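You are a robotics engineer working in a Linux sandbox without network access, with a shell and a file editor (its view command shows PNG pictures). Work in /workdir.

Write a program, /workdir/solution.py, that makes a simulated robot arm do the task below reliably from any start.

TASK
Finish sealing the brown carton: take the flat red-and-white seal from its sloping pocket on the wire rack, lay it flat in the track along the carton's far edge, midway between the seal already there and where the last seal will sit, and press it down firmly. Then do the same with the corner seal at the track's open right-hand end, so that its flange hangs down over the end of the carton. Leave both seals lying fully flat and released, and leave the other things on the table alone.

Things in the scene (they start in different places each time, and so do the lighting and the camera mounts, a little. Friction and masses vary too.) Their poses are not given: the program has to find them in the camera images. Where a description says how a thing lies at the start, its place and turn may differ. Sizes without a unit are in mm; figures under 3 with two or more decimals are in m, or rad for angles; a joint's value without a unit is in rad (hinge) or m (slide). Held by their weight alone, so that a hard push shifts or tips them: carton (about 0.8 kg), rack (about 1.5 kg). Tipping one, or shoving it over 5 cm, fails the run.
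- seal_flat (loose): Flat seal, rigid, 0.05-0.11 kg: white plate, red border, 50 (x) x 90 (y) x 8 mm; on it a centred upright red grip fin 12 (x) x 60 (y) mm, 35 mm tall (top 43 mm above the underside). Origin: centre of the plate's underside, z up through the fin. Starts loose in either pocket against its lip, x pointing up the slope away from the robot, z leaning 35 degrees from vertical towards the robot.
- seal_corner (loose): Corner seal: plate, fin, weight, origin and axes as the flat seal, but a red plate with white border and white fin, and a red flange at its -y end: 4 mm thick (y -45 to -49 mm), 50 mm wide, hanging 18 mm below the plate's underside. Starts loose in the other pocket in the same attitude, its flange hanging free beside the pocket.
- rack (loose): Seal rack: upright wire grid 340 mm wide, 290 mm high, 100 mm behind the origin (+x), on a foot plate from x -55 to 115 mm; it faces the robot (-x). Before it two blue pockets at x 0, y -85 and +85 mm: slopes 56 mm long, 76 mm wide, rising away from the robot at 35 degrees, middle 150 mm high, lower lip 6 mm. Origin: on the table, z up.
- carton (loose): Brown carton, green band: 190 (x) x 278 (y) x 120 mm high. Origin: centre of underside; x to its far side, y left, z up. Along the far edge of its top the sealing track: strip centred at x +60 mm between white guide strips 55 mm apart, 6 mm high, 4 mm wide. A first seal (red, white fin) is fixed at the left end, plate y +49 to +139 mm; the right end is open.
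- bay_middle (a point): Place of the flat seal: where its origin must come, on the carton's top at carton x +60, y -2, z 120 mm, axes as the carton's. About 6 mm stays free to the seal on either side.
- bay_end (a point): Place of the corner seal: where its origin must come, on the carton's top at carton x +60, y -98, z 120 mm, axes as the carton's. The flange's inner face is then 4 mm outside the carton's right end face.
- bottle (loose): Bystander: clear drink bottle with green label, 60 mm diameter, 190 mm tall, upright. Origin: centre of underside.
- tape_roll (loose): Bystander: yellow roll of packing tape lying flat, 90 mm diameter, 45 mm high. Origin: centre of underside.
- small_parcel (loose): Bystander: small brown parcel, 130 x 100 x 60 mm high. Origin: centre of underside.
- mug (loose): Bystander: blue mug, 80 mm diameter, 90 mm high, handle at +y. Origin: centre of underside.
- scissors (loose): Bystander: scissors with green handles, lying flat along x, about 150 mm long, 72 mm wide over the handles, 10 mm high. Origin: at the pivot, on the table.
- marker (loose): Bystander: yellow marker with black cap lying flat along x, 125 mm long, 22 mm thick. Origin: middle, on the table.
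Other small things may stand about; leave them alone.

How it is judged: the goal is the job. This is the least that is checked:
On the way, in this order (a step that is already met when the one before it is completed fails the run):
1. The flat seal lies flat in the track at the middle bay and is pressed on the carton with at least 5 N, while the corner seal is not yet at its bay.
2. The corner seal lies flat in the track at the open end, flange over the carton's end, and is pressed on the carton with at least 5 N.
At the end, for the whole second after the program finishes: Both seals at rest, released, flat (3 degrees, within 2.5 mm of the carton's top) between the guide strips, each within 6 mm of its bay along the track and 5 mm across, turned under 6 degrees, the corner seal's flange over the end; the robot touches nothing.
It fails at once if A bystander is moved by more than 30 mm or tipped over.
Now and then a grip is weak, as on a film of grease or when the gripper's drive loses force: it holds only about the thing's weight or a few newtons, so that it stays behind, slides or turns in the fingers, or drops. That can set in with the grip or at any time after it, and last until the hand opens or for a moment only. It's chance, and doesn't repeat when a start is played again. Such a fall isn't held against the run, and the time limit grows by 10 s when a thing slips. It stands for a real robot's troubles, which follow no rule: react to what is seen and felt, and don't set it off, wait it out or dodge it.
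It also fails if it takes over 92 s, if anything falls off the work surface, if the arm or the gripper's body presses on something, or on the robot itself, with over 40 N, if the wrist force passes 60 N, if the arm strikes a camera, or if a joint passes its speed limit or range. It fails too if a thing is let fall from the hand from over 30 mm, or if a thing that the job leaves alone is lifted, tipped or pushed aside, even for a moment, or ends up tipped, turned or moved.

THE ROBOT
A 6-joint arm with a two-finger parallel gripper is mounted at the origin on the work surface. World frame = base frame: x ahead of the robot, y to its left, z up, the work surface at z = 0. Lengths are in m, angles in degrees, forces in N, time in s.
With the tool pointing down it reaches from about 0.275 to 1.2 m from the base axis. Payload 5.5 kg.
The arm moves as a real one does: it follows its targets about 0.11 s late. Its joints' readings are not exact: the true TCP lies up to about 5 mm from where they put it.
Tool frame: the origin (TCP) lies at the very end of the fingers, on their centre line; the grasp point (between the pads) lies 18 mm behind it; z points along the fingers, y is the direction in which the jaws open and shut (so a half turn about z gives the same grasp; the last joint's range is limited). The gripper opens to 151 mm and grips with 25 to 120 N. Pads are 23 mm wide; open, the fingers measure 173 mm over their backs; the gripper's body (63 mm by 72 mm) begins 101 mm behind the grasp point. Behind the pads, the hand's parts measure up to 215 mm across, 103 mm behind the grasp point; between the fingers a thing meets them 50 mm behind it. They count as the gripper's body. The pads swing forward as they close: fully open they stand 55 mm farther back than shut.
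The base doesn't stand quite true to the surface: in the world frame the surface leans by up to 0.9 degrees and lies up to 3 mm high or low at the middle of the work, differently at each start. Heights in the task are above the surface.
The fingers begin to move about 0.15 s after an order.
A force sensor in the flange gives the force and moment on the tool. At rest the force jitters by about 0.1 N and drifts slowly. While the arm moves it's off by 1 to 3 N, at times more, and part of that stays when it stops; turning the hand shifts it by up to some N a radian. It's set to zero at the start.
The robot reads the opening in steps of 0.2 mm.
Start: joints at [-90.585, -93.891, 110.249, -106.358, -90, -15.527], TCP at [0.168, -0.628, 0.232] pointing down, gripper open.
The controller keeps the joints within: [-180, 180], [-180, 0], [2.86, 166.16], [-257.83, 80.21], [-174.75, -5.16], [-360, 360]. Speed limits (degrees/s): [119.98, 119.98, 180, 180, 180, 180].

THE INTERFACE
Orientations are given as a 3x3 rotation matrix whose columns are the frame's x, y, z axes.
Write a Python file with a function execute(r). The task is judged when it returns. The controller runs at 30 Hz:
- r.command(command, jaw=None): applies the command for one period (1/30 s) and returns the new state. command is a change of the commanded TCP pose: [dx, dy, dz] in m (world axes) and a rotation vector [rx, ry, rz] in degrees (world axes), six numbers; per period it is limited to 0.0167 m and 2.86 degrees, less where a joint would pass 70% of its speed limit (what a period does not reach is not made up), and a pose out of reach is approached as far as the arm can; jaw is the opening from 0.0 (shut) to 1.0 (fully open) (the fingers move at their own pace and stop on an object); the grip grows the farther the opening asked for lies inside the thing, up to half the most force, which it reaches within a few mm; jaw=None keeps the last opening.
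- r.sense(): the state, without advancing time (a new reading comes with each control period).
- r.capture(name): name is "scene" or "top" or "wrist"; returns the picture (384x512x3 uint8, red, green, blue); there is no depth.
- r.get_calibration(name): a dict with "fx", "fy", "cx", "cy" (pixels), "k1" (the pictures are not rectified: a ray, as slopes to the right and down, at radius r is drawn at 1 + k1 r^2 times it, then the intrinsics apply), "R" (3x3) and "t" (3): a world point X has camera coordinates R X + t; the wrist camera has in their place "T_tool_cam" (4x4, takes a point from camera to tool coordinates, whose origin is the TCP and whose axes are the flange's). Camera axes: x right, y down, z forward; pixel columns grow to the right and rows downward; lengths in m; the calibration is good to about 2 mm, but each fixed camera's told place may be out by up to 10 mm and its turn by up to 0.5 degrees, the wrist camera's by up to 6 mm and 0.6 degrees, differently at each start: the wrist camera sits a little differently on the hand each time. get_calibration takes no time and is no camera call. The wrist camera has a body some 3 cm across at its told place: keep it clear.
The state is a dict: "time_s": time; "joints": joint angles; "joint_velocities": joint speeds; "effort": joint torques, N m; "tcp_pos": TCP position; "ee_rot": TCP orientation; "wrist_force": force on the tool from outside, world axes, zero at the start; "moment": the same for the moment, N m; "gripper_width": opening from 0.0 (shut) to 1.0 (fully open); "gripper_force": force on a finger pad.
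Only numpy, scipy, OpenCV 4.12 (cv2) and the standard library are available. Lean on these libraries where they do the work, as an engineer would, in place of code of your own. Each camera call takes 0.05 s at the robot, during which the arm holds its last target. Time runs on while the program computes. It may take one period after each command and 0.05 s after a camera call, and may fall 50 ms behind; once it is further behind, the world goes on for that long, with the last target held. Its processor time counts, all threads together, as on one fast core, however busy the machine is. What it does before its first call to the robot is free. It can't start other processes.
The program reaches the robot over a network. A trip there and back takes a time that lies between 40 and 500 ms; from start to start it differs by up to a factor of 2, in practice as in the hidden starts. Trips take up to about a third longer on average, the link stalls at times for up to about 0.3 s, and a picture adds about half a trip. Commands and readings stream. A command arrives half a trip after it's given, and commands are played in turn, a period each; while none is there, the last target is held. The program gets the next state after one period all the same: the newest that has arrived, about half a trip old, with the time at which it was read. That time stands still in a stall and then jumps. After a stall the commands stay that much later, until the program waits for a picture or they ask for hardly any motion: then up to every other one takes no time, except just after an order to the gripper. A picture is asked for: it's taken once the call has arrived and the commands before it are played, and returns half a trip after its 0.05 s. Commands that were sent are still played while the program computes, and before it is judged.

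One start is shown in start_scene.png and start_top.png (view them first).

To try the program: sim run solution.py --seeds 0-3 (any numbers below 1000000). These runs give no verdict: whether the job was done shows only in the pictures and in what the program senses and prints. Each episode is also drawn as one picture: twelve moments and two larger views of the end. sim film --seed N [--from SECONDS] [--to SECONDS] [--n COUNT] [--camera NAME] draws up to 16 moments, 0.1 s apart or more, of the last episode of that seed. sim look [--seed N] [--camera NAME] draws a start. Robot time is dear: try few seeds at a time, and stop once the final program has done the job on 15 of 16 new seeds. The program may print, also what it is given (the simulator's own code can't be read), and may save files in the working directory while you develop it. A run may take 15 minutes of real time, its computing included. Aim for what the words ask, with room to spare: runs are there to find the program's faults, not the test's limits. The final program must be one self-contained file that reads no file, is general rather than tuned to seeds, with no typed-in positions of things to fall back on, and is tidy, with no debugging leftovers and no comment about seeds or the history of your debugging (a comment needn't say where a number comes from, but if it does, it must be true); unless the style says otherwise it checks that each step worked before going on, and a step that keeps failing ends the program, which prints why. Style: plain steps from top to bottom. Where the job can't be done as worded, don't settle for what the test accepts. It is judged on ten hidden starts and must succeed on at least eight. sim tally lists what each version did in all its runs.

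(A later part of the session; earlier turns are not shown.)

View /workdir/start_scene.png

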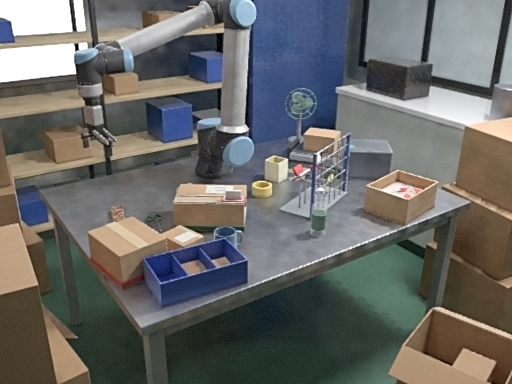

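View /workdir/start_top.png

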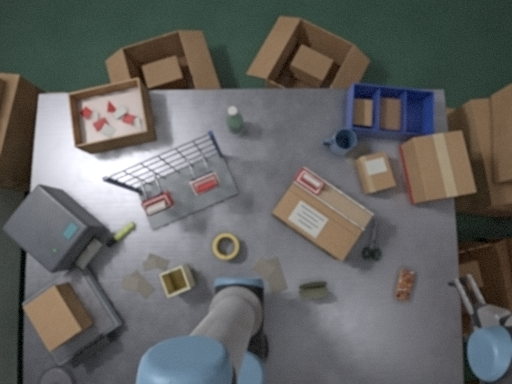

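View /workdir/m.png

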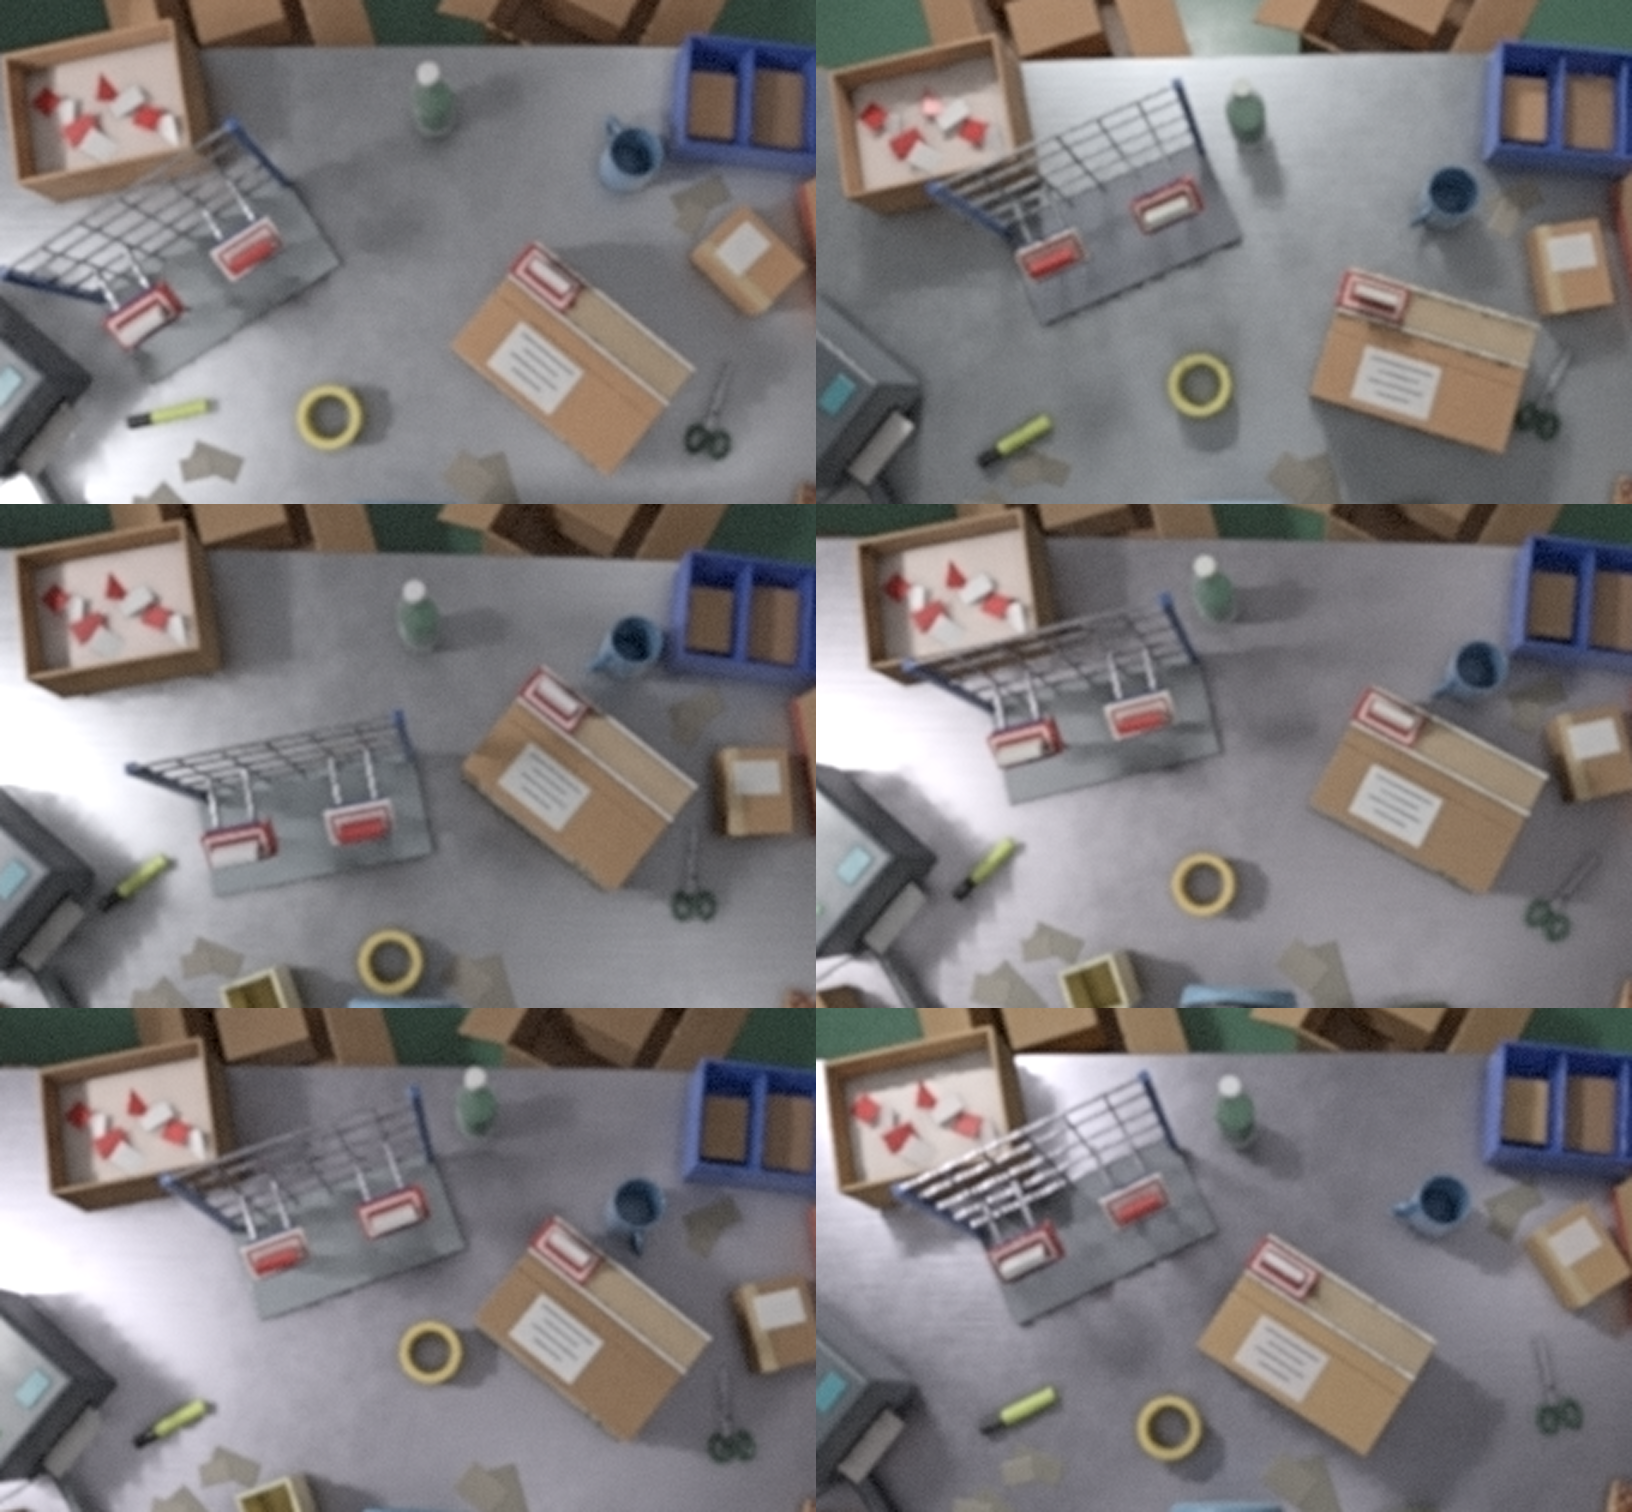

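```bash
cd /workdir; cat > lib.py <<'E'
import cv2
import numpy as np
from scipy.spatial.transform import Rotation
cv2.setNumThreads(1)
np.set_printoptions(precision=4, suppress=True, linewidth=160)

def pose(xyz=(0,0,0), rot=(0,0,0)):
    T=np.eye(4); T[:3,:3]=Rotation.from_rotvec(rot,degrees=True).as_matrix(); T[:3,3]=xyz
    return T
inv=np.linalg.inv
def apply(T,p): return np.asarray(p)@T[:3,:3].T+T[:3,3]
def project(cal,p):
    s=p[...,:2]/np.maximum(p[...,2:],1e-3)
    s=s*(1+cal['k1']*np.minimum((s**2).sum(-1,keepdims=True),2))
    return s*[cal['fx'],cal['fy']]+[cal['cx'],cal['cy']]
def fixed_cam(cal):
    T=np.eye(4);T[:3,:3]=cal['R'];T[:3,3]=cal['t'];return inv(T)
def redness(im):
    f=im.astype(np.float32); r,g,b=f[...,0],f[...,1],f[...,2]
    return np.clip(((r-g)-1.5*np.abs(g-b))/(r+20)/0.35,0,1)
def brownness(im):
    f=im.astype(np.float32); r,g,b=f[...,0],f[...,1],f[...,2]
    return np.clip(np.minimum(r-g,g-b)/(r+20)/0.07,0,1)
CELL=0.004
X0,Y0=0.1,-0.75
def plan_view(im,cal,z):
    x,y=np.meshgrid(X0+CELL*np.arange(240),Y0+CELL*np.arange(375))
    uv=project(cal,apply(inv(fixed_cam(cal)),np.dstack([x,y,np.full_like(x,z)]))).astype(np.float32)
    return cv2.remap(im,uv,None,cv2.INTER_LINEAR)
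def search(maps,rects,yaws,half=50):
    best=(-1e9,)
    for yaw in yaws:
        T=pose(rot=(0,0,yaw))
        score=0
        for m,rs in zip(maps,rects):
            t=np.zeros((2*half+1,)*2,np.float32)
            for (x,y,dx,dy,w) in rs:
                c=apply(T,[(x+a*dx/2,y+b*dy/2,0) for a,b in((-1,-1),(1,-1),(1,1),(-1,1))])[:,:2]/CELL+half
                cv2.fillConvexPoly(t,np.round(c*16).astype(np.int32),w,shift=4)
            score=score+cv2.filter2D(m,-1,t,borderType=cv2.BORDER_CONSTANT)
        _,v,_,(i,j)=cv2.minMaxLoc(score)
        if v>best[0]: best=(v,pose((X0+i*CELL,Y0+j*CELL,0),(0,0,yaw)),yaw)
    return best
def coarse(im,cal):
    p=plan_view(im,cal,0.12)
    c=search([brownness(p),redness(p)],[[(0,0,.23,.318,-1),(0,0,.19,.278,1),(-.03,.02,.07,.1,0),(.06,.094,.05,.09,0)],[(.06,.094,.05,.09,6)]],np.arange(-90,61,3))
    p=plan_view(im,cal,0.165)
    k=search([redness(p),brownness(p)],[[(-.01,0,.13,.33,-1),(-.01,-.085,.05,.09,1),(-.01,.085,.05,.09,1)],[(-.01,0,.1,.3,-.3)]],np.arange(-45,76,3))
    return c,k
E
cat > t1.py <<'E'
from lib import *
import pickle,time
cal=pickle.load(open('d/p0.pkl','rb'))['top'][0]
out=[]
for f in [f'pics/look_{i}.png' for i in range(1,7)]+['start_top.png']:
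    im=cv2.imread(f)[...,::-1].copy()
    t=time.time();c,k=coarse(im,cal);print(time.time()-t,c[0],c[1][:2,3],c[2],k[0],k[1][:2,3],k[2])
    o=im.copy()
    for T,P in((c[1],[(-.095,-.139,.12),(.095,-.139,.12),(.095,.139,.12),(-.095,.139,.12)]),(k[1],[(0,-.085,.155),(0,.085,.155)])):
        cv2.polylines(o,[project(cal,apply(inv(fixed_cam(cal))@T,P)).round().astype(np.int32)],True,(0,255,0))
    out.append(np.hstack([o,np.dstack([redness(im),brownness(im),0*redness(im)])*255])[40:300].astype(np.uint8))
out.append(out[0]*0)
cv2.imwrite('m.png',np.hstack([np.vstack(out[:4]),np.vstack(out[4:])])[...,::-1])
E
python3 t1.py
```

View /workdir/m.png

```text
1.2758965492248535 3088.18359375 [ 0.452 -0.218] -42 247.92758178710938 [0.568 0.286] 30
1.3111052513122559 2917.1298828125 [ 0.448 -0.27 ] -18 218.04933166503906 [0.636 0.158] 24
1.3071227073669434 2912.60302734375 [ 0.568 -0.226] -42 210.88568115234375 [0.504 0.138] 6
1.3139851093292236 2905.913818359375 [ 0.552 -0.278] -30 201.90695190429688 [0.644 0.186] 12
1.237661361694336 3012.072998046875 [ 0.504 -0.246] -39 234.10476684570312 [0.644 0.102] 21
1.2707772254943848 3015.5263671875 [ 0.484 -0.122] -36 217.48097229003906 [0.656 0.194] 21
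1.2659361362457275 3137.77978515625 [ 0.472 -0.298] -36 261.3761291503906 [0.548 0.154] 21
```

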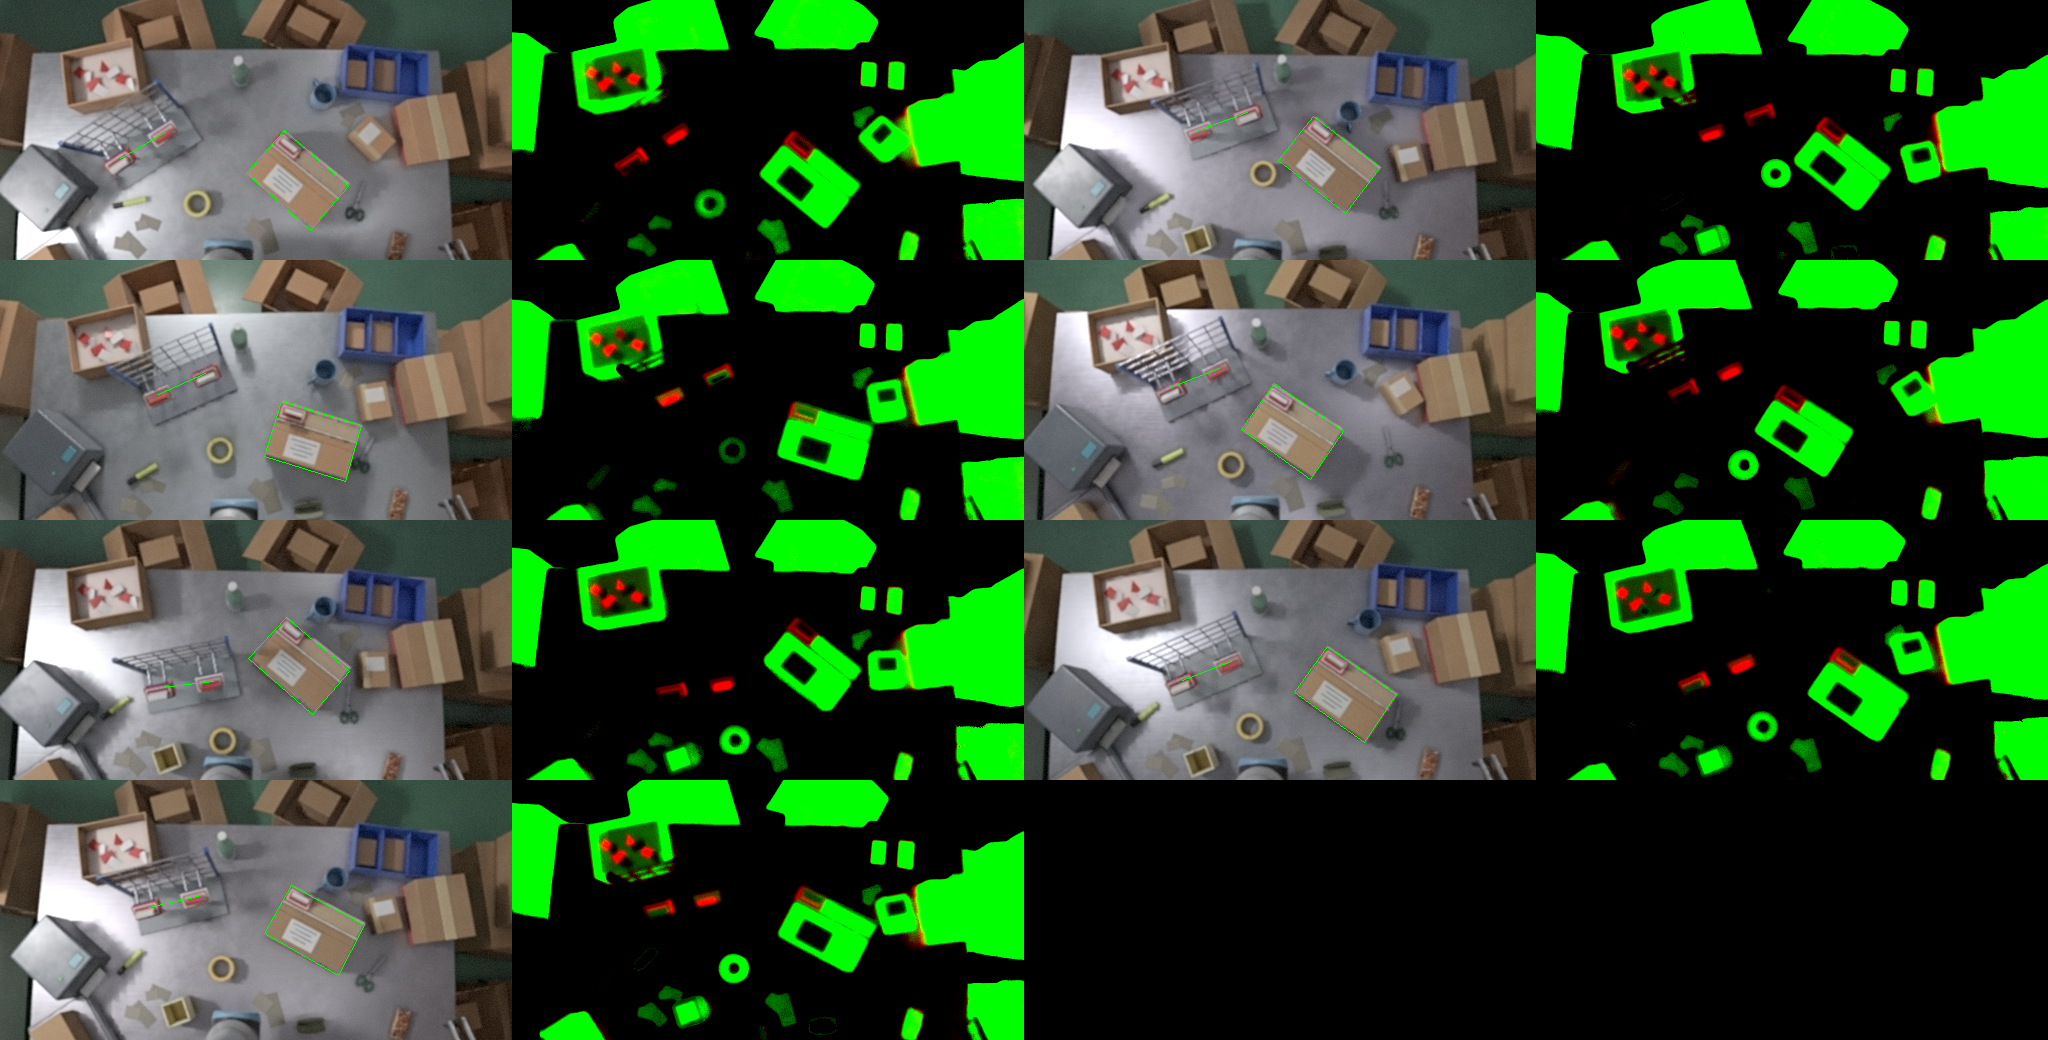

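```bash
cd /workdir; cat > mv.py <<'E'
import pickle
DOWN=np.array([[0,-1,0,0],[-1,0,0,0],[0,0,-1,0],[0,0,0,1.]])
def tcp(s):
    T=np.eye(4);T[:3,:3]=s['ee_rot'];T[:3,3]=s['tcp_pos'];return T
def diff(A,B):
    return np.r_[B[:3,3]-A[:3,3],Rotation.from_matrix(B[:3,:3]@A[:3,:3].T).as_rotvec(degrees=True)]
class Arm:
    def __init__(s,r):
        s.r=r;s.T=tcp(r.sense());s.log=[];s.shots=[]
    def step(s,d,jaw=None):
        st=s.r.command(list(d),jaw);s.log.append((st,s.T.copy()));return st
    def move(s,G,jaw=None,v=0.3,w=55):
        d=diff(s.T,G);n=int(30*max(1.6*np.linalg.norm(d[:3])/v,1.6*np.linalg.norm(d[3:])/w,0.4))
        u=np.diff((1-np.cos(np.linspace(0,np.pi,n+1)))/2)
        for k in u:s.step(d*k,jaw)
        s.T=G.copy()
    def wait(s,t,jaw=None):
        for i in range(int(t*30)):s.step(np.zeros(6),jaw)
    def shot(s,tag):
        s.wait(.3)
        im=s.r.capture('wrist');st=s.step(np.zeros(6));s.shots.append((tag,im,st,s.T.copy()))
        print(tag,round(st['time_s'],2),diff(tcp(st),s.T),st['wrist_force'],st['gripper_width'],st['joints'])
E
cat > p1b.py <<'E'
def execute(r):
    cal={n:r.get_calibration(n) for n in('top','scene','wrist')}
    a=Arm(r);top=r.capture('top');a.shot('start')
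    c,k=coarse(top,cal['top']);C=c[1];K=k[1]
    a.move(pose((0,0,.1))@a.T,0);a.wait(.6);a.shot('shut')
    a.move(C@pose((.04,.0,.24))@DOWN,1);a.shot('c_high')
    a.move(C@pose((.06,-.002,.19))@DOWN,.3);a.shot('c_mid')
    a.move(C@pose((.06,-.098,.19))@DOWN,.08);a.shot('c_end')
    a.move(pose((0,0,.08))@a.T,1)
    S=K@pose((0,0,.15),(0,-35,0))
    a.move(S@pose((0,0,.14))@DOWN,1);a.shot('r_mid')
    a.move(S@pose((0,-.085,.09))@DOWN,.4);a.shot('r_right')
    a.move(S@pose((0,.085,.09))@DOWN,.4);a.shot('r_left')
    pickle.dump(dict(cal=cal,top=top,C=C,K=K,shots=a.shots,log=a.log),open('d/v_%d.pkl'%(cal['top']['fx']*100),'wb'))
E
cat lib.py mv.py p1b.py > p1.py; sim run p1.py --seeds 0-1; ls d
cat > show.py <<'E'
import sys,pickle,cv2,numpy as np
d=pickle.load(open(sys.argv[1],'rb'))
im=[s[1] for s in d['shots']]
while len(im)%3: im.append(im[0]*0)
cv2.imwrite(sys.argv[2],np.vstack([np.hstack(im[i:i+3]) for i in range(0,len(im),3)])[...,::-1])
E
i=0; for f in d/v_*; do python3 show.py $f m$i.png; i=$((i+1)); done
```

View /workdir/m0.png

View /workdir/m1.png

```text
seed 0: ran (16.22 s, 0.83 s of it while the program computed)
  peaks (forces smoothed over 0.04 s; joint_speed as a share of its limit): {'wrist_N': 3.35, 'joint_speed': 0.37}
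  printed:
    start 0.67 [ 0.      0.     -0.      0.0002  0.0001  0.0007] [-0.1196  0.0804  0.0568] 0.9994827586206897 [ -90.5849  -93.8905  110.2486 -106.3583  -90.0001  -15.527 ]
    shut 3.17 [ 0.      0.     -0.      0.0004 -0.0004  0.0004] [-0.2919  0.1421 -0.6675] 0.0 [-90.5848 -95.7709 101.7137 -95.9431 -90.0005 -15.5272]
    c_high 6.38 [-0.     -0.      0.     -0.0004 -0.0003 -0.0011] [ 6.536  -5.0775 -0.4652] 0.9994827586206897 [ -45.7195 -105.5171  118.8723 -103.3547  -90.       86.2794]
    c_mid 7.27 [ 0.     -0.      0.     -0.0019 -0.0023  0.0003] [ 6.1854 -4.9723 -0.1652] 0.32094827586206903 [ -45.7953 -101.9254  121.4693 -109.5409  -90.0003   86.205 ]
    c_end 8.33 [ 0.      0.     -0.      0.0005  0.0001  0.002 ] [ 6.8775 -5.1782 -0.0826] 0.08060344827586208 [ -56.196  -103.6552  122.762  -109.1073  -90.0002   75.8059]
    r_mid 12.32 [ 0.     -0.      0.      0.0002 -0.0005 -0.0001] [-2.657  -0.0643  2.1768] 0.9994827586206897 [  -8.4817 -128.9729  141.4231 -131.1781  -69.0892   56.9294]
    r_right 13.37 [-0.      0.      0.     -0.0006 -0.0022  0.0017] [-2.9774  0.2889  2.5194] 0.4000862068965518 [ -16.6278 -120.0367  141.8845 -137.5271  -65.3594   49.0741]
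    r_left 14.81 [ 0.     -0.     -0.     -0.002  -0.0005 -0.0031] [-2.3723 -0.0357  2.2701] 0.4000862068965518 [   8.6911 -120.8937  143.7079 -145.9316  -77.9659   72.2787]
seed 1: ran (15.87 s, 0.72 s of it while the program computed)
  peaks (forces smoothed over 0.04 s; joint_speed as a share of its limit): {'wrist_N': 3.39, 'joint_speed': 0.31}
  printed:
    start 0.7 [-0.     -0.     -0.      0.0004  0.0001 -0.0004] [0.0078 0.2332 0.0365] 0.9994827586206897 [ -90.5845  -93.8911  110.2485 -106.358   -90.      -15.5274]
    shut 3.11 [ 0.     -0.      0.     -0.0003 -0.      0.0002] [ 0.0743  0.4624 -0.4012] -0.0 [-90.5846 -95.771  101.7141 -95.943  -90.0001 -15.5269]
    c_high 6.23 [ 0.     -0.     -0.      0.0001  0.     -0.0003] [-3.6932 -1.0895 -0.1567] 0.9994827586206897 [ -47.9008 -105.3198  118.7325 -103.4128  -90.0001   63.0989]
    c_mid 7.17 [ 0.     -0.      0.     -0.0016 -0.0012 -0.0001] [-3.1653 -1.017   0.1612] 0.301896551724138 [ -47.1205 -101.5953  121.2159 -109.6186  -89.9998   63.8793]
    c_end 8.26 [ 0.      0.     -0.     -0.0003  0.0005  0.001 ] [-3.0892 -1.0593  0.1846] 0.08060344827586208 [ -55.8157  -99.3183  119.4093 -110.0911  -89.9994   55.1852]
    r_mid 11.96 [ 0.     -0.      0.     -0.0003 -0.0008 -0.0002] [-2.0168 -0.8271  0.3474] 0.9994827586206897 [ -20.3488 -125.0245  139.6904 -131.2628  -66.3627   51.3141]
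    r_right 13.03 [ 0.      0.      0.     -0.0006 -0.0021  0.0008] [-2.1817 -0.2189  0.5869] 0.4000862068965518 [ -26.4933 -114.9979  139.2149 -138.2257  -63.7344   45.1882]
    r_left 14.48 [ 0.     -0.     -0.     -0.0003 -0.0001 -0.0013] [-1.8753 -0.3963  0.3103] 0.4000862068965518 [  -4.9038 -119.172   142.681  -145.0162  -73.9039   65.6634]
seed 0 drawn, picture: /workdir/pics/film_3_0.png
seed 1 drawn, picture: /workdir/pics/film_3_1.png
2 run
p0.pkl
p0w.png
v_34250.pkl
```

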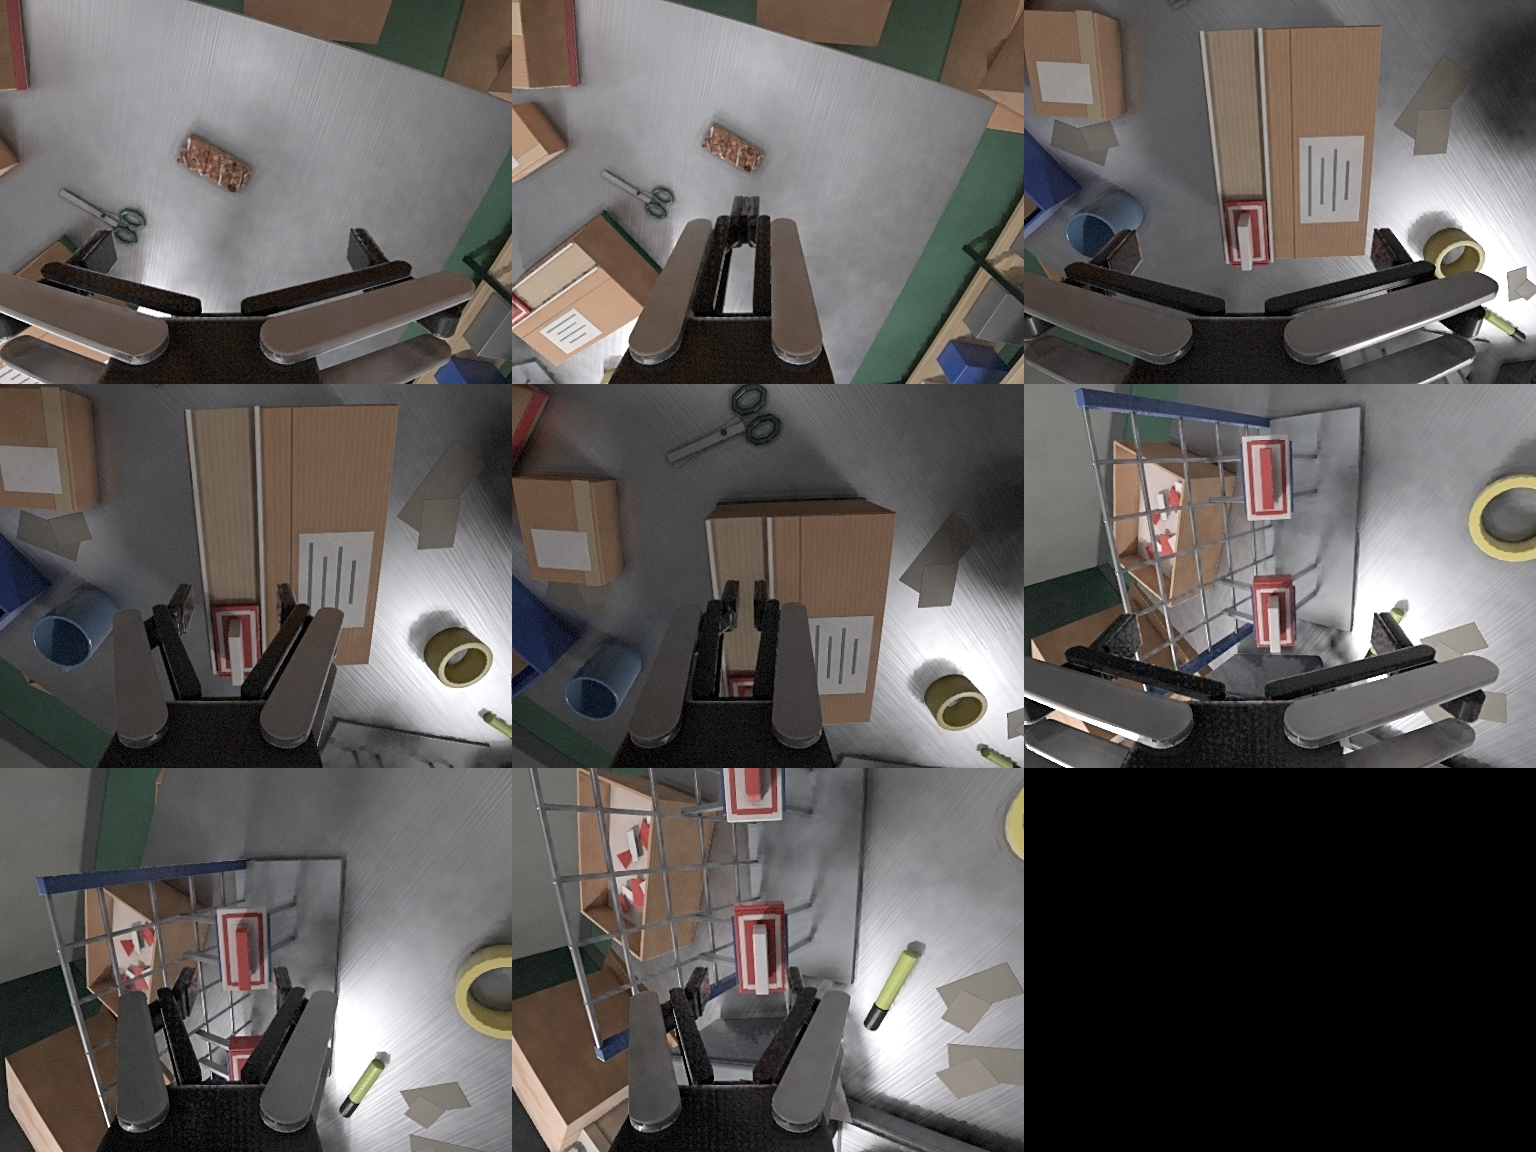

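```text
The path /workdir/m1.png does not exist. Please provide a valid path.
```

```bash
cd /workdir; cat > t2.py <<'E'
from lib import *
exec(open('mv.py').read())
d=pickle.load(open('d/v_34250.pkl','rb'));S={s[0]:s[1] for s in d['shots']}
z=lambda im,x,y,w=100,h=130:cv2.resize(im[y:y+h,x:x+w],None,fx=5,fy=5,interpolation=cv2.INTER_CUBIC)
a=np.hstack([z(S['r_right'],195,120),z(S['r_left'],200,115),z(S['c_mid'],185,190)])
b=np.hstack([z(S['c_mid'],175,5),z(S['shut'],185,175),z(S['c_end'],180,110)])
cv2.imwrite('m.png',np.vstack([a,b])[...,::-1])
print(d['cal']['wrist']['T_tool_cam'])
E
python3 t2.py
```

View /workdir/m.png

```text
[[-0.0003 -0.9313 -0.3642  0.099 ]
 [ 1.      0.0002 -0.0014  0.0169]
 [ 0.0014 -0.3642  0.9313 -0.224 ]
 [ 0.      0.      0.      1.    ]]
```

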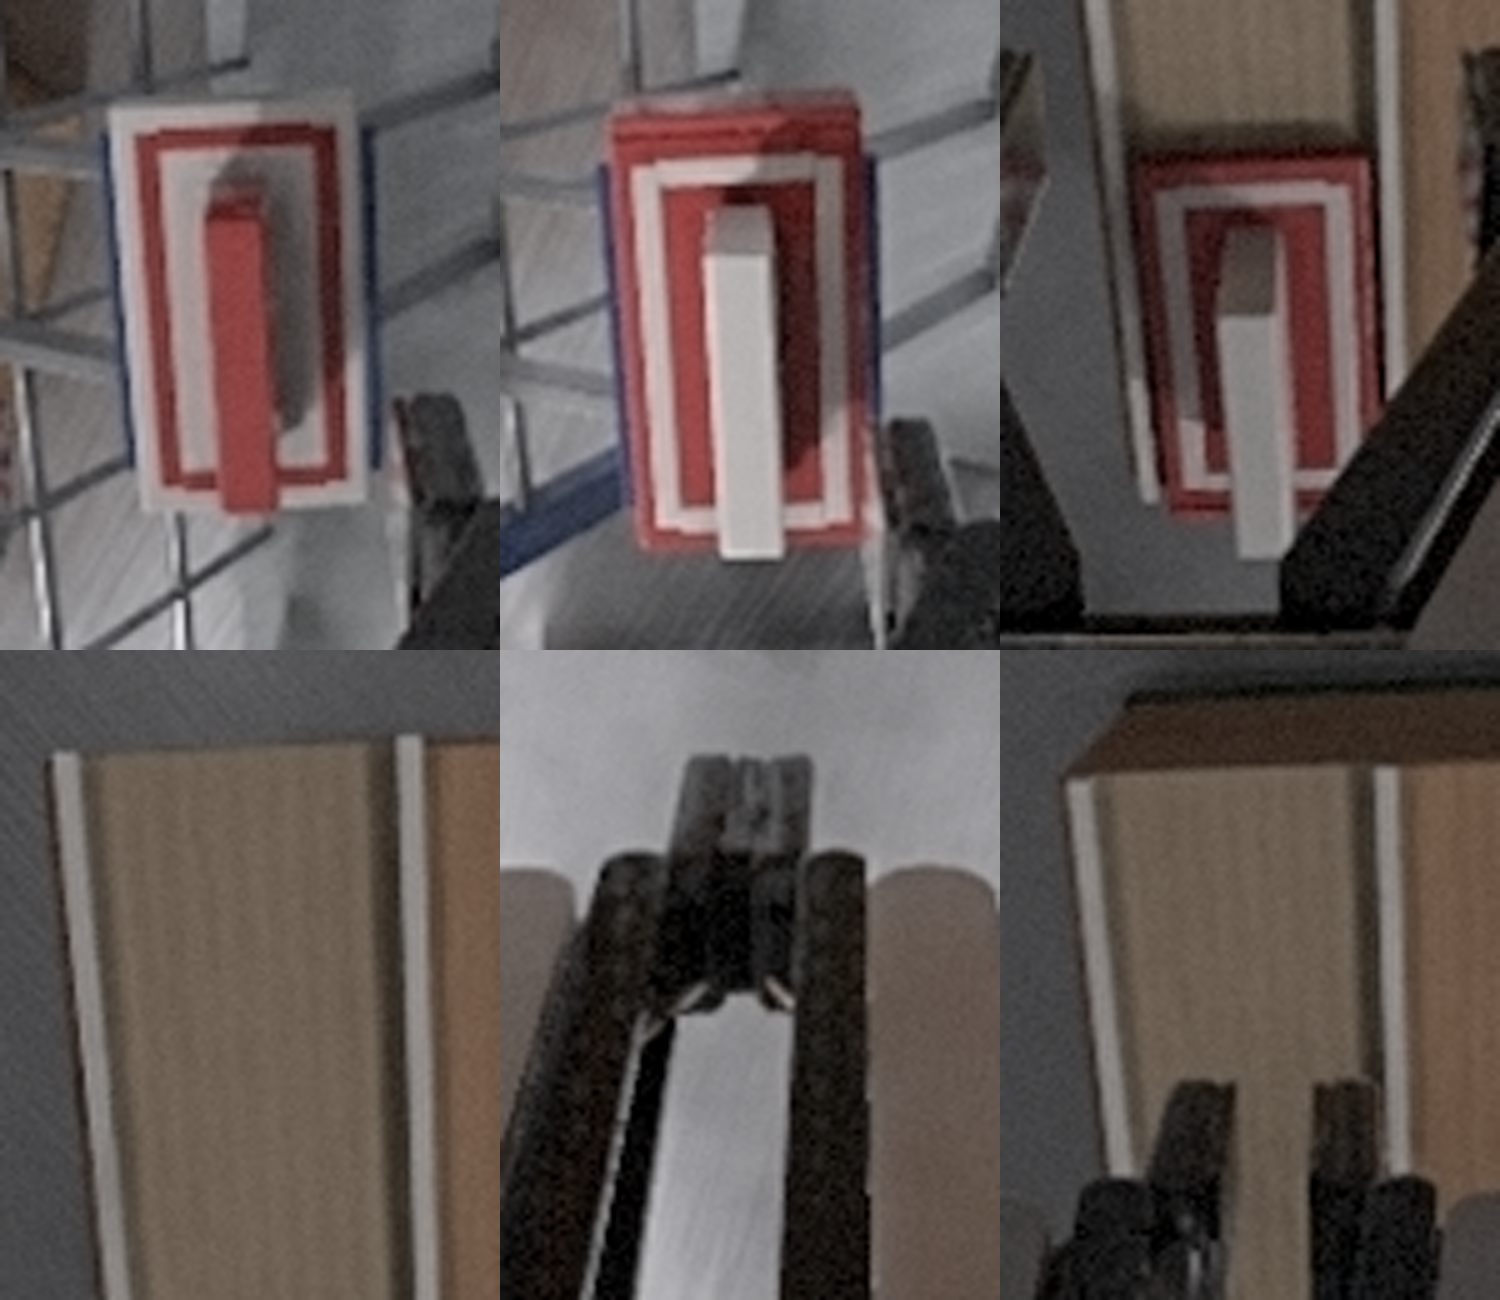

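```bash
cd /workdir; cat > vis.py <<'E'
import itertools
import cv2
import numpy as np
from scipy.optimize import least_squares
from scipy.spatial.transform import Rotation
cv2.setNumThreads(1)
np.set_printoptions(precision=2, suppress=True, linewidth=160)
inv=np.linalg.inv

def pose(xyz=(0,0,0), rot=(0,0,0)):
    T=np.eye(4); T[:3,:3]=Rotation.from_rotvec(rot,degrees=True).as_matrix(); T[:3,3]=xyz
    return T
def apply(T,p): return np.asarray(p)@T[:3,:3].T+T[:3,3]
def offset(A,B):
    D=inv(A)@B
    return np.r_[D[:3,3],Rotation.from_matrix(D[:3,:3]).as_rotvec(degrees=True)]

NOTHING,RED,WHITE,BROWN,DARK=range(5)
class Shape:
    def __init__(s,boxes,spacing=3):
        b=np.array(boxes,float)
        s.lo,s.hi,s.colour=b[:,0:6:2],b[:,1:6:2],b[:,6].astype(int)
        P,D,I=[],[],[]
        for k,(lo,hi) in enumerate(zip(s.lo,s.hi)):
            for axis in range(3):
                n=int((hi-lo)[axis]/spacing)
                ends=[(lo[i],hi[i]) if hi[i]-lo[i]>1 else (hi[i],) for i in range(3)]
                ends[axis]=np.linspace(lo[axis],hi[axis],n+2)[1:-1]
                pts=list(itertools.product(*ends));P+=pts;D+=[np.eye(3)[axis]]*len(pts);I+=[k]*len(pts)
        s.points,s.along,s.box=np.array(P),np.array(D),np.array(I)
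    def cast(s,eye,rays):
        colour=np.zeros(rays.shape[:-1],int);depth=np.full(rays.shape[:-1],np.inf)
        step=1/(np.moveaxis(rays,-1,0)+1e-12)
        for lo,hi,c in zip(s.lo-eye,s.hi-eye,s.colour):
            a,b=(step.T*lo).T,(step.T*hi).T
            near,far=np.minimum(a,b).max(0),np.maximum(a,b).min(0)
            hit=(near<far)&(near<depth)
            colour[hit],depth[hit]=c,near[hit]
        return colour,depth

def seal_boxes(plate,trim,y=0,x=0,z=0,o=(20,40),i=(15.5,35.5)):
    rows=[(25,45,0,8,plate),(*o,8,8.2,trim),(*i,8,8.21,plate),(6,30,8,43,trim)]
    return [(x-a,x+a,y-b,y+b,z+c,z+d,e) for a,b,c,d,e in rows]
FLAT=Shape(seal_boxes(WHITE,RED))
CORNER=Shape(seal_boxes(RED,WHITE)+[(-25,25,-49,-45,-18,8,RED)])
CB=[(-95,95,-139,139,0,120,BROWN)]+[(x,x+4,-139,139,125.9,126,WHITE) for x in(28.5,87.5)]
CARTON=Shape(CB+seal_boxes(RED,WHITE,94,60,120),5)

class Picture:
    def __init__(s,raw,cal,eye):
        s.K=np.array([[cal['fx'],0,cal['cx']],[0,cal['fy'],cal['cy']],[0,0,1]])
        rgb=cv2.undistort(raw,s.K,np.array([cal['k1'],0,0,0])).astype(np.float32)
        some=rgb[::4,::4].reshape(-1,3)
        grey=some[(some.min(1)>.75*some.max(1))&(some.max(1)<240)&(some.min(1)>40)]
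        s.rgb=rgb*np.median(grey.mean(1,keepdims=True)/grey,axis=0)
        s.eye=eye; s.rows=raw.shape[0]
        s.red=redness(s.rgb)
    def project(s,T,p):
        q=apply(inv(s.eye)@T,p)@s.K.T
        return q[...,:2]/q[...,2:]
def redness(f):
    r,g,b=np.moveaxis(f,-1,0)
    return np.clip((r-g-1.5*np.maximum(g-b,0))/(r+20)/0.4,0,1)
def brownness(f):
    r,g,b=np.moveaxis(f,-1,0)
    return np.clip(np.minimum(r-g,g-b)/(r+20)/0.07,0,1)

STEP=np.zeros((5,5,3),np.float32)
for a,b,w in((WHITE,RED,(0,.7,.3)),(WHITE,BROWN,(0,.3,.7)),(RED,NOTHING,(1,-1,0)),(RED,BROWN,(1,-1,0)),(BROWN,NOTHING,(1,0,-1)),(NOTHING,DARK,(.6,.4,0))):
    STEP[a,b],STEP[b,a]=w,-np.array(w)

def edges(pic,shape,T,reach):
    eye=(inv(T)@pic.eye)[:3,3]
    rays=shape.points-eye
    side=np.cross(shape.along,rays);side/=np.linalg.norm(side,axis=1,keepdims=True)
    colour,depth=shape.cast(eye,rays+np.array([-1.2,-.2,0,.2,1.2])[:,None,None]*side)
    uv=pic.project(T,shape.points)
    step=STEP[colour[3],colour[1]]
    ok=(depth[2]>.998)&(colour[0]==colour[1])&(colour[3]==colour[4])&step.any(1)&(uv>4).all(1)&(uv<(508,pic.rows-4)).all(1)
    P,uv,step=shape.points[ok],uv[ok],step[ok]
    t=pic.project(T,P+shape.along[ok])-uv;t/=np.linalg.norm(t,axis=1,keepdims=True)
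    n=t[:,::-1]*(1,-1)
    n*=np.sign(((pic.project(T,P+side[ok])-uv)*n).sum(1,keepdims=True))
    s=np.arange(-reach-1,reach+1.1,.25)
    prof=sum(cv2.remap(pic.rgb,((uv+k*t)[:,None]+s[:,None]*n[:,None]).astype(np.float32),None,cv2.INTER_LINEAR,borderMode=cv2.BORDER_REPLICATE) for k in(-1,0,1))/3
    sig=np.einsum('nsc,nc->ns',prof,step)
    g=(sig[:,8:]-sig[:,:-8]);s=s[4:-4]
    g=cv2.GaussianBlur(g,(5,1),1.2)
    peak=(g[:,1:-1]>=g[:,2:])&(g[:,1:-1]>g[:,:-2])
    k=1+np.argmax(peak*g[:,1:-1]*np.exp(-.5*(s[1:-1]/reach)**2),1);i=np.arange(len(k))
    a,b,c=g[i,k-1],g[i,k],g[i,k+1]
    found=peak[i,k-1]&(b>6)
    shift=s[k]+.125*(a-c)/np.minimum(a-2*b+c,-1e-6)
    return P[found],n[found],(uv+shift[:,None]*n)[found],len(P)

def fit(pic,shape,T,slack,reaches=(5,3,2),prior=None):
    prior=T if prior is None else prior
    x=offset(prior,T)
    for reach in reaches:
        P,n,seen,total=edges(pic,shape,prior@pose(x[:3],x[3:]),reach)
        miss=lambda x:((pic.project(prior@pose(x[:3],x[3:]),P)-seen)*n).sum(1)
        for _ in range(2):
            w=1/np.sqrt(1+(miss(x)/(reach/4))**2)
            x=least_squares(lambda x:np.r_[w*miss(x),x/slack],x,method='lm',max_nfev=20,xtol=1e-3,ftol=1e-3).x
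    return prior@pose(x[:3],x[3:]),(np.abs(miss(x))<1).sum()/total

def match(pic,shape,T,reach):
    """slide"""
    uv=pic.project(T,np.vstack([shape.points[::7]]))
    (u0,v0),(u1,v1)=np.clip([uv.min(0)-6,uv.max(0)+6],0,(512,pic.rows)).astype(int)
    u,v=np.meshgrid(np.arange(u0,u1),np.arange(v0,v1))
    C=inv(T)@pic.eye
    colour,_=shape.cast(C[:3,3],np.dstack([u,v,np.ones_like(u)])@(C[:3,:3]@inv(pic.K)).T)
    tpl=cv2.GaussianBlur((colour==RED).astype(np.float32),(0,0),1.2)
    area=np.pad(pic.red,reach)[v0:v1+2*reach,u0:u1+2*reach]
    _,score,_,at=cv2.minMaxLoc(cv2.matchTemplate(area,tpl,cv2.TM_CCOEFF_NORMED))
    z=(inv(pic.eye)@T)[2,3]
    return score,pose(pic.eye[:3,:3]@inv(pic.K)@np.r_[np.array(at)-reach,0]*z)@T

def draw(pic,items,z=4,box=None):
    o=cv2.resize(np.clip(pic.rgb,0,255).astype(np.uint8),None,fx=z,fy=z,interpolation=cv2.INTER_CUBIC);al=[]
    for shape,T in items:
        P,n,seen,_=edges(pic,shape,T,2);uv=pic.project(T,P);al.append(uv)
        for a,b in zip(uv,seen):
            cv2.circle(o,tuple(((a+.5)*z-.5).round().astype(int)),1,(0,255,0),-1)
            cv2.circle(o,tuple(((b+.5)*z-.5).round().astype(int)),1,(0,0,255),-1)
    if box:
        c=np.vstack(al);c=(c.min(0)+c.max(0))/2*z
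        o=cv2.getRectSubPix(o,box,tuple(c.round()))
    return o
def mm(T):
    T=np.array(T);T[:3,3]*=1000;return T
def tcp(s):
    T=np.eye(4);T[:3,:3]=s['ee_rot'];T[:3,3]=s['tcp_pos']*1000;return T
E
cat > t3.py <<'E'
from vis import *
import pickle,time
d=pickle.load(open('d/v_34250.pkl','rb'));cal=d['cal']['wrist']
pics={s[0]:Picture(s[1],cal,tcp(s[2])@mm(cal['T_tool_cam'])) for s in d['shots']}
K=mm(d['K']);C=mm(d['C']);S=K@pose((0,0,150),(0,-35,0))
out=[]
for tag,y in(('r_mid',-85),('r_mid',85),('r_right',-85),('r_left',85)):
    p=pics[tag];t=time.time()
    res=[(match(p,sh,S@pose((0,y,0)),35),sh) for sh in(FLAT,CORNER)];t1=time.time()
    (sc,T),sh=max(res,key=lambda a:a[0][0])
    T,q=fit(p,sh,T,np.array([10,10,10,3,3,5]))
    print(tag,[r[0][0] for r in res],q,offset(S,T),t1-t,time.time()-t1)
    out.append(draw(p,[(sh,T)],5,(400,560)))
    P,n,seen,_=edges(p,sh,T,2)
    # metric offsets of each edge in the plate
    Ci=inv(T)@p.eye;r=np.c_[seen,np.ones(len(seen))]@(Ci[:3,:3]@inv(p.K)).T
    Q=Ci[:3,3]+r*((P[:,2]-Ci[2,3])/r[:,2])[:,None]
    for ax,vals in((0,(25,20,15.5,6)),(1,(49,45,40,35.5,30))):
        print('   ',[(s*v,round(float(np.median(Q[m,ax])),1)) for v in vals for s in(-1,1) if (m:=np.abs(P[:,ax]-s*v)<1e-6).sum()>4])
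o2=[]
for tag in('c_high','c_mid','c_end'):
    p=pics[tag];t=time.time();p.rows=260 if tag=='c_high' else 200
    T,q=fit(p,CARTON,C@pose((0,0,0)),np.array([20,20,10,1,1,5]),(20,12,6,3,2))
    print(tag,q,offset(C@pose((60,0,120)),T@pose((60,0,120))),time.time()-t)
    o2.append(draw(p,[(CARTON,T)],2,(533,600)))
cv2.imwrite('m.png',np.vstack([np.hstack(out)[:,:1599],np.hstack(o2)])[...,::-1])
E
python3 t3.py
```

View /workdir/m.png

```text
r_mid [0.9325526356697083, 0.4059443771839142] 0.8195121951219512 [ -5.54 -77.03  12.6   -1.68  -1.02   1.47] 0.02045416831970215 0.027836322784423828
    [(-20, -20.4), (20, 20.5), (-15.5, -15.5), (15.5, 15.9), (-6, -5.6), (6, 5.7)]
    [(-40, -40.1), (40, 40.0), (-35.5, -35.5), (35.5, 35.5), (-30, -30.0)]
r_mid [0.525536835193634, 0.8764666318893433] 0.7668918918918919 [-12.17  94.29  18.79   1.88  -0.69   1.41] 0.008945703506469727 0.033446311950683594
    [(-25, -25.7), (25, 25.6), (-20, -20.8), (20, 20.7), (-15.5, -15.4), (15.5, 15.4), (-6, -6.1), (6, 6.5)]
    [(-49, -48.9), (45, 45.3), (-40, -40.7), (40, 39.9), (-35.5, -35.4), (35.5, 34.2), (-30, -30.1)]
r_right [0.9319479465484619, 0.39048629999160767] 0.6699029126213593 [ -6.7  -76.55  12.48   1.38  -0.91   1.21] 0.017017126083374023 0.02694869041442871
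    [(-20, -20.3), (20, 20.5), (-15.5, -15.6), (15.5, 15.9), (-6, -6.1), (6, 5.9)]
    [(-40, -39.7), (40, 40.2), (-35.5, -35.5), (35.5, 35.5), (-30, -30.0), (30, 30.0)]
r_left [0.5576131343841553, 0.838697075843811] 0.5752508361204013 [-12.08  96.49  14.04   4.44  -0.26   1.06] 0.014672279357910156 0.03412222862243652
    [(-25, -25.2), (25, 25.6), (-20, -20.8), (20, 21.1), (-15.5, -15.5), (15.5, 16.1), (-6, -5.9), (6, 6.7)]
    [(-49, -48.5), (45, 44.5), (-40, -41.0), (40, 39.7), (-35.5, -35.8), (35.5, 34.3), (-30, -30.2)]
c_high 0.40836653386454186 [ 1.96  0.6  -0.75  1.43  0.15 -0.05] 0.09019827842712402
c_mid 0.717948717948718 [-2.22 -4.03 -2.42 -0.21 -3.91  2.23] 0.07770156860351562
c_end 0.5796178343949044 [-3.65  2.1   0.51 -0.9  -0.93  2.07] 0.05711627006530762
```

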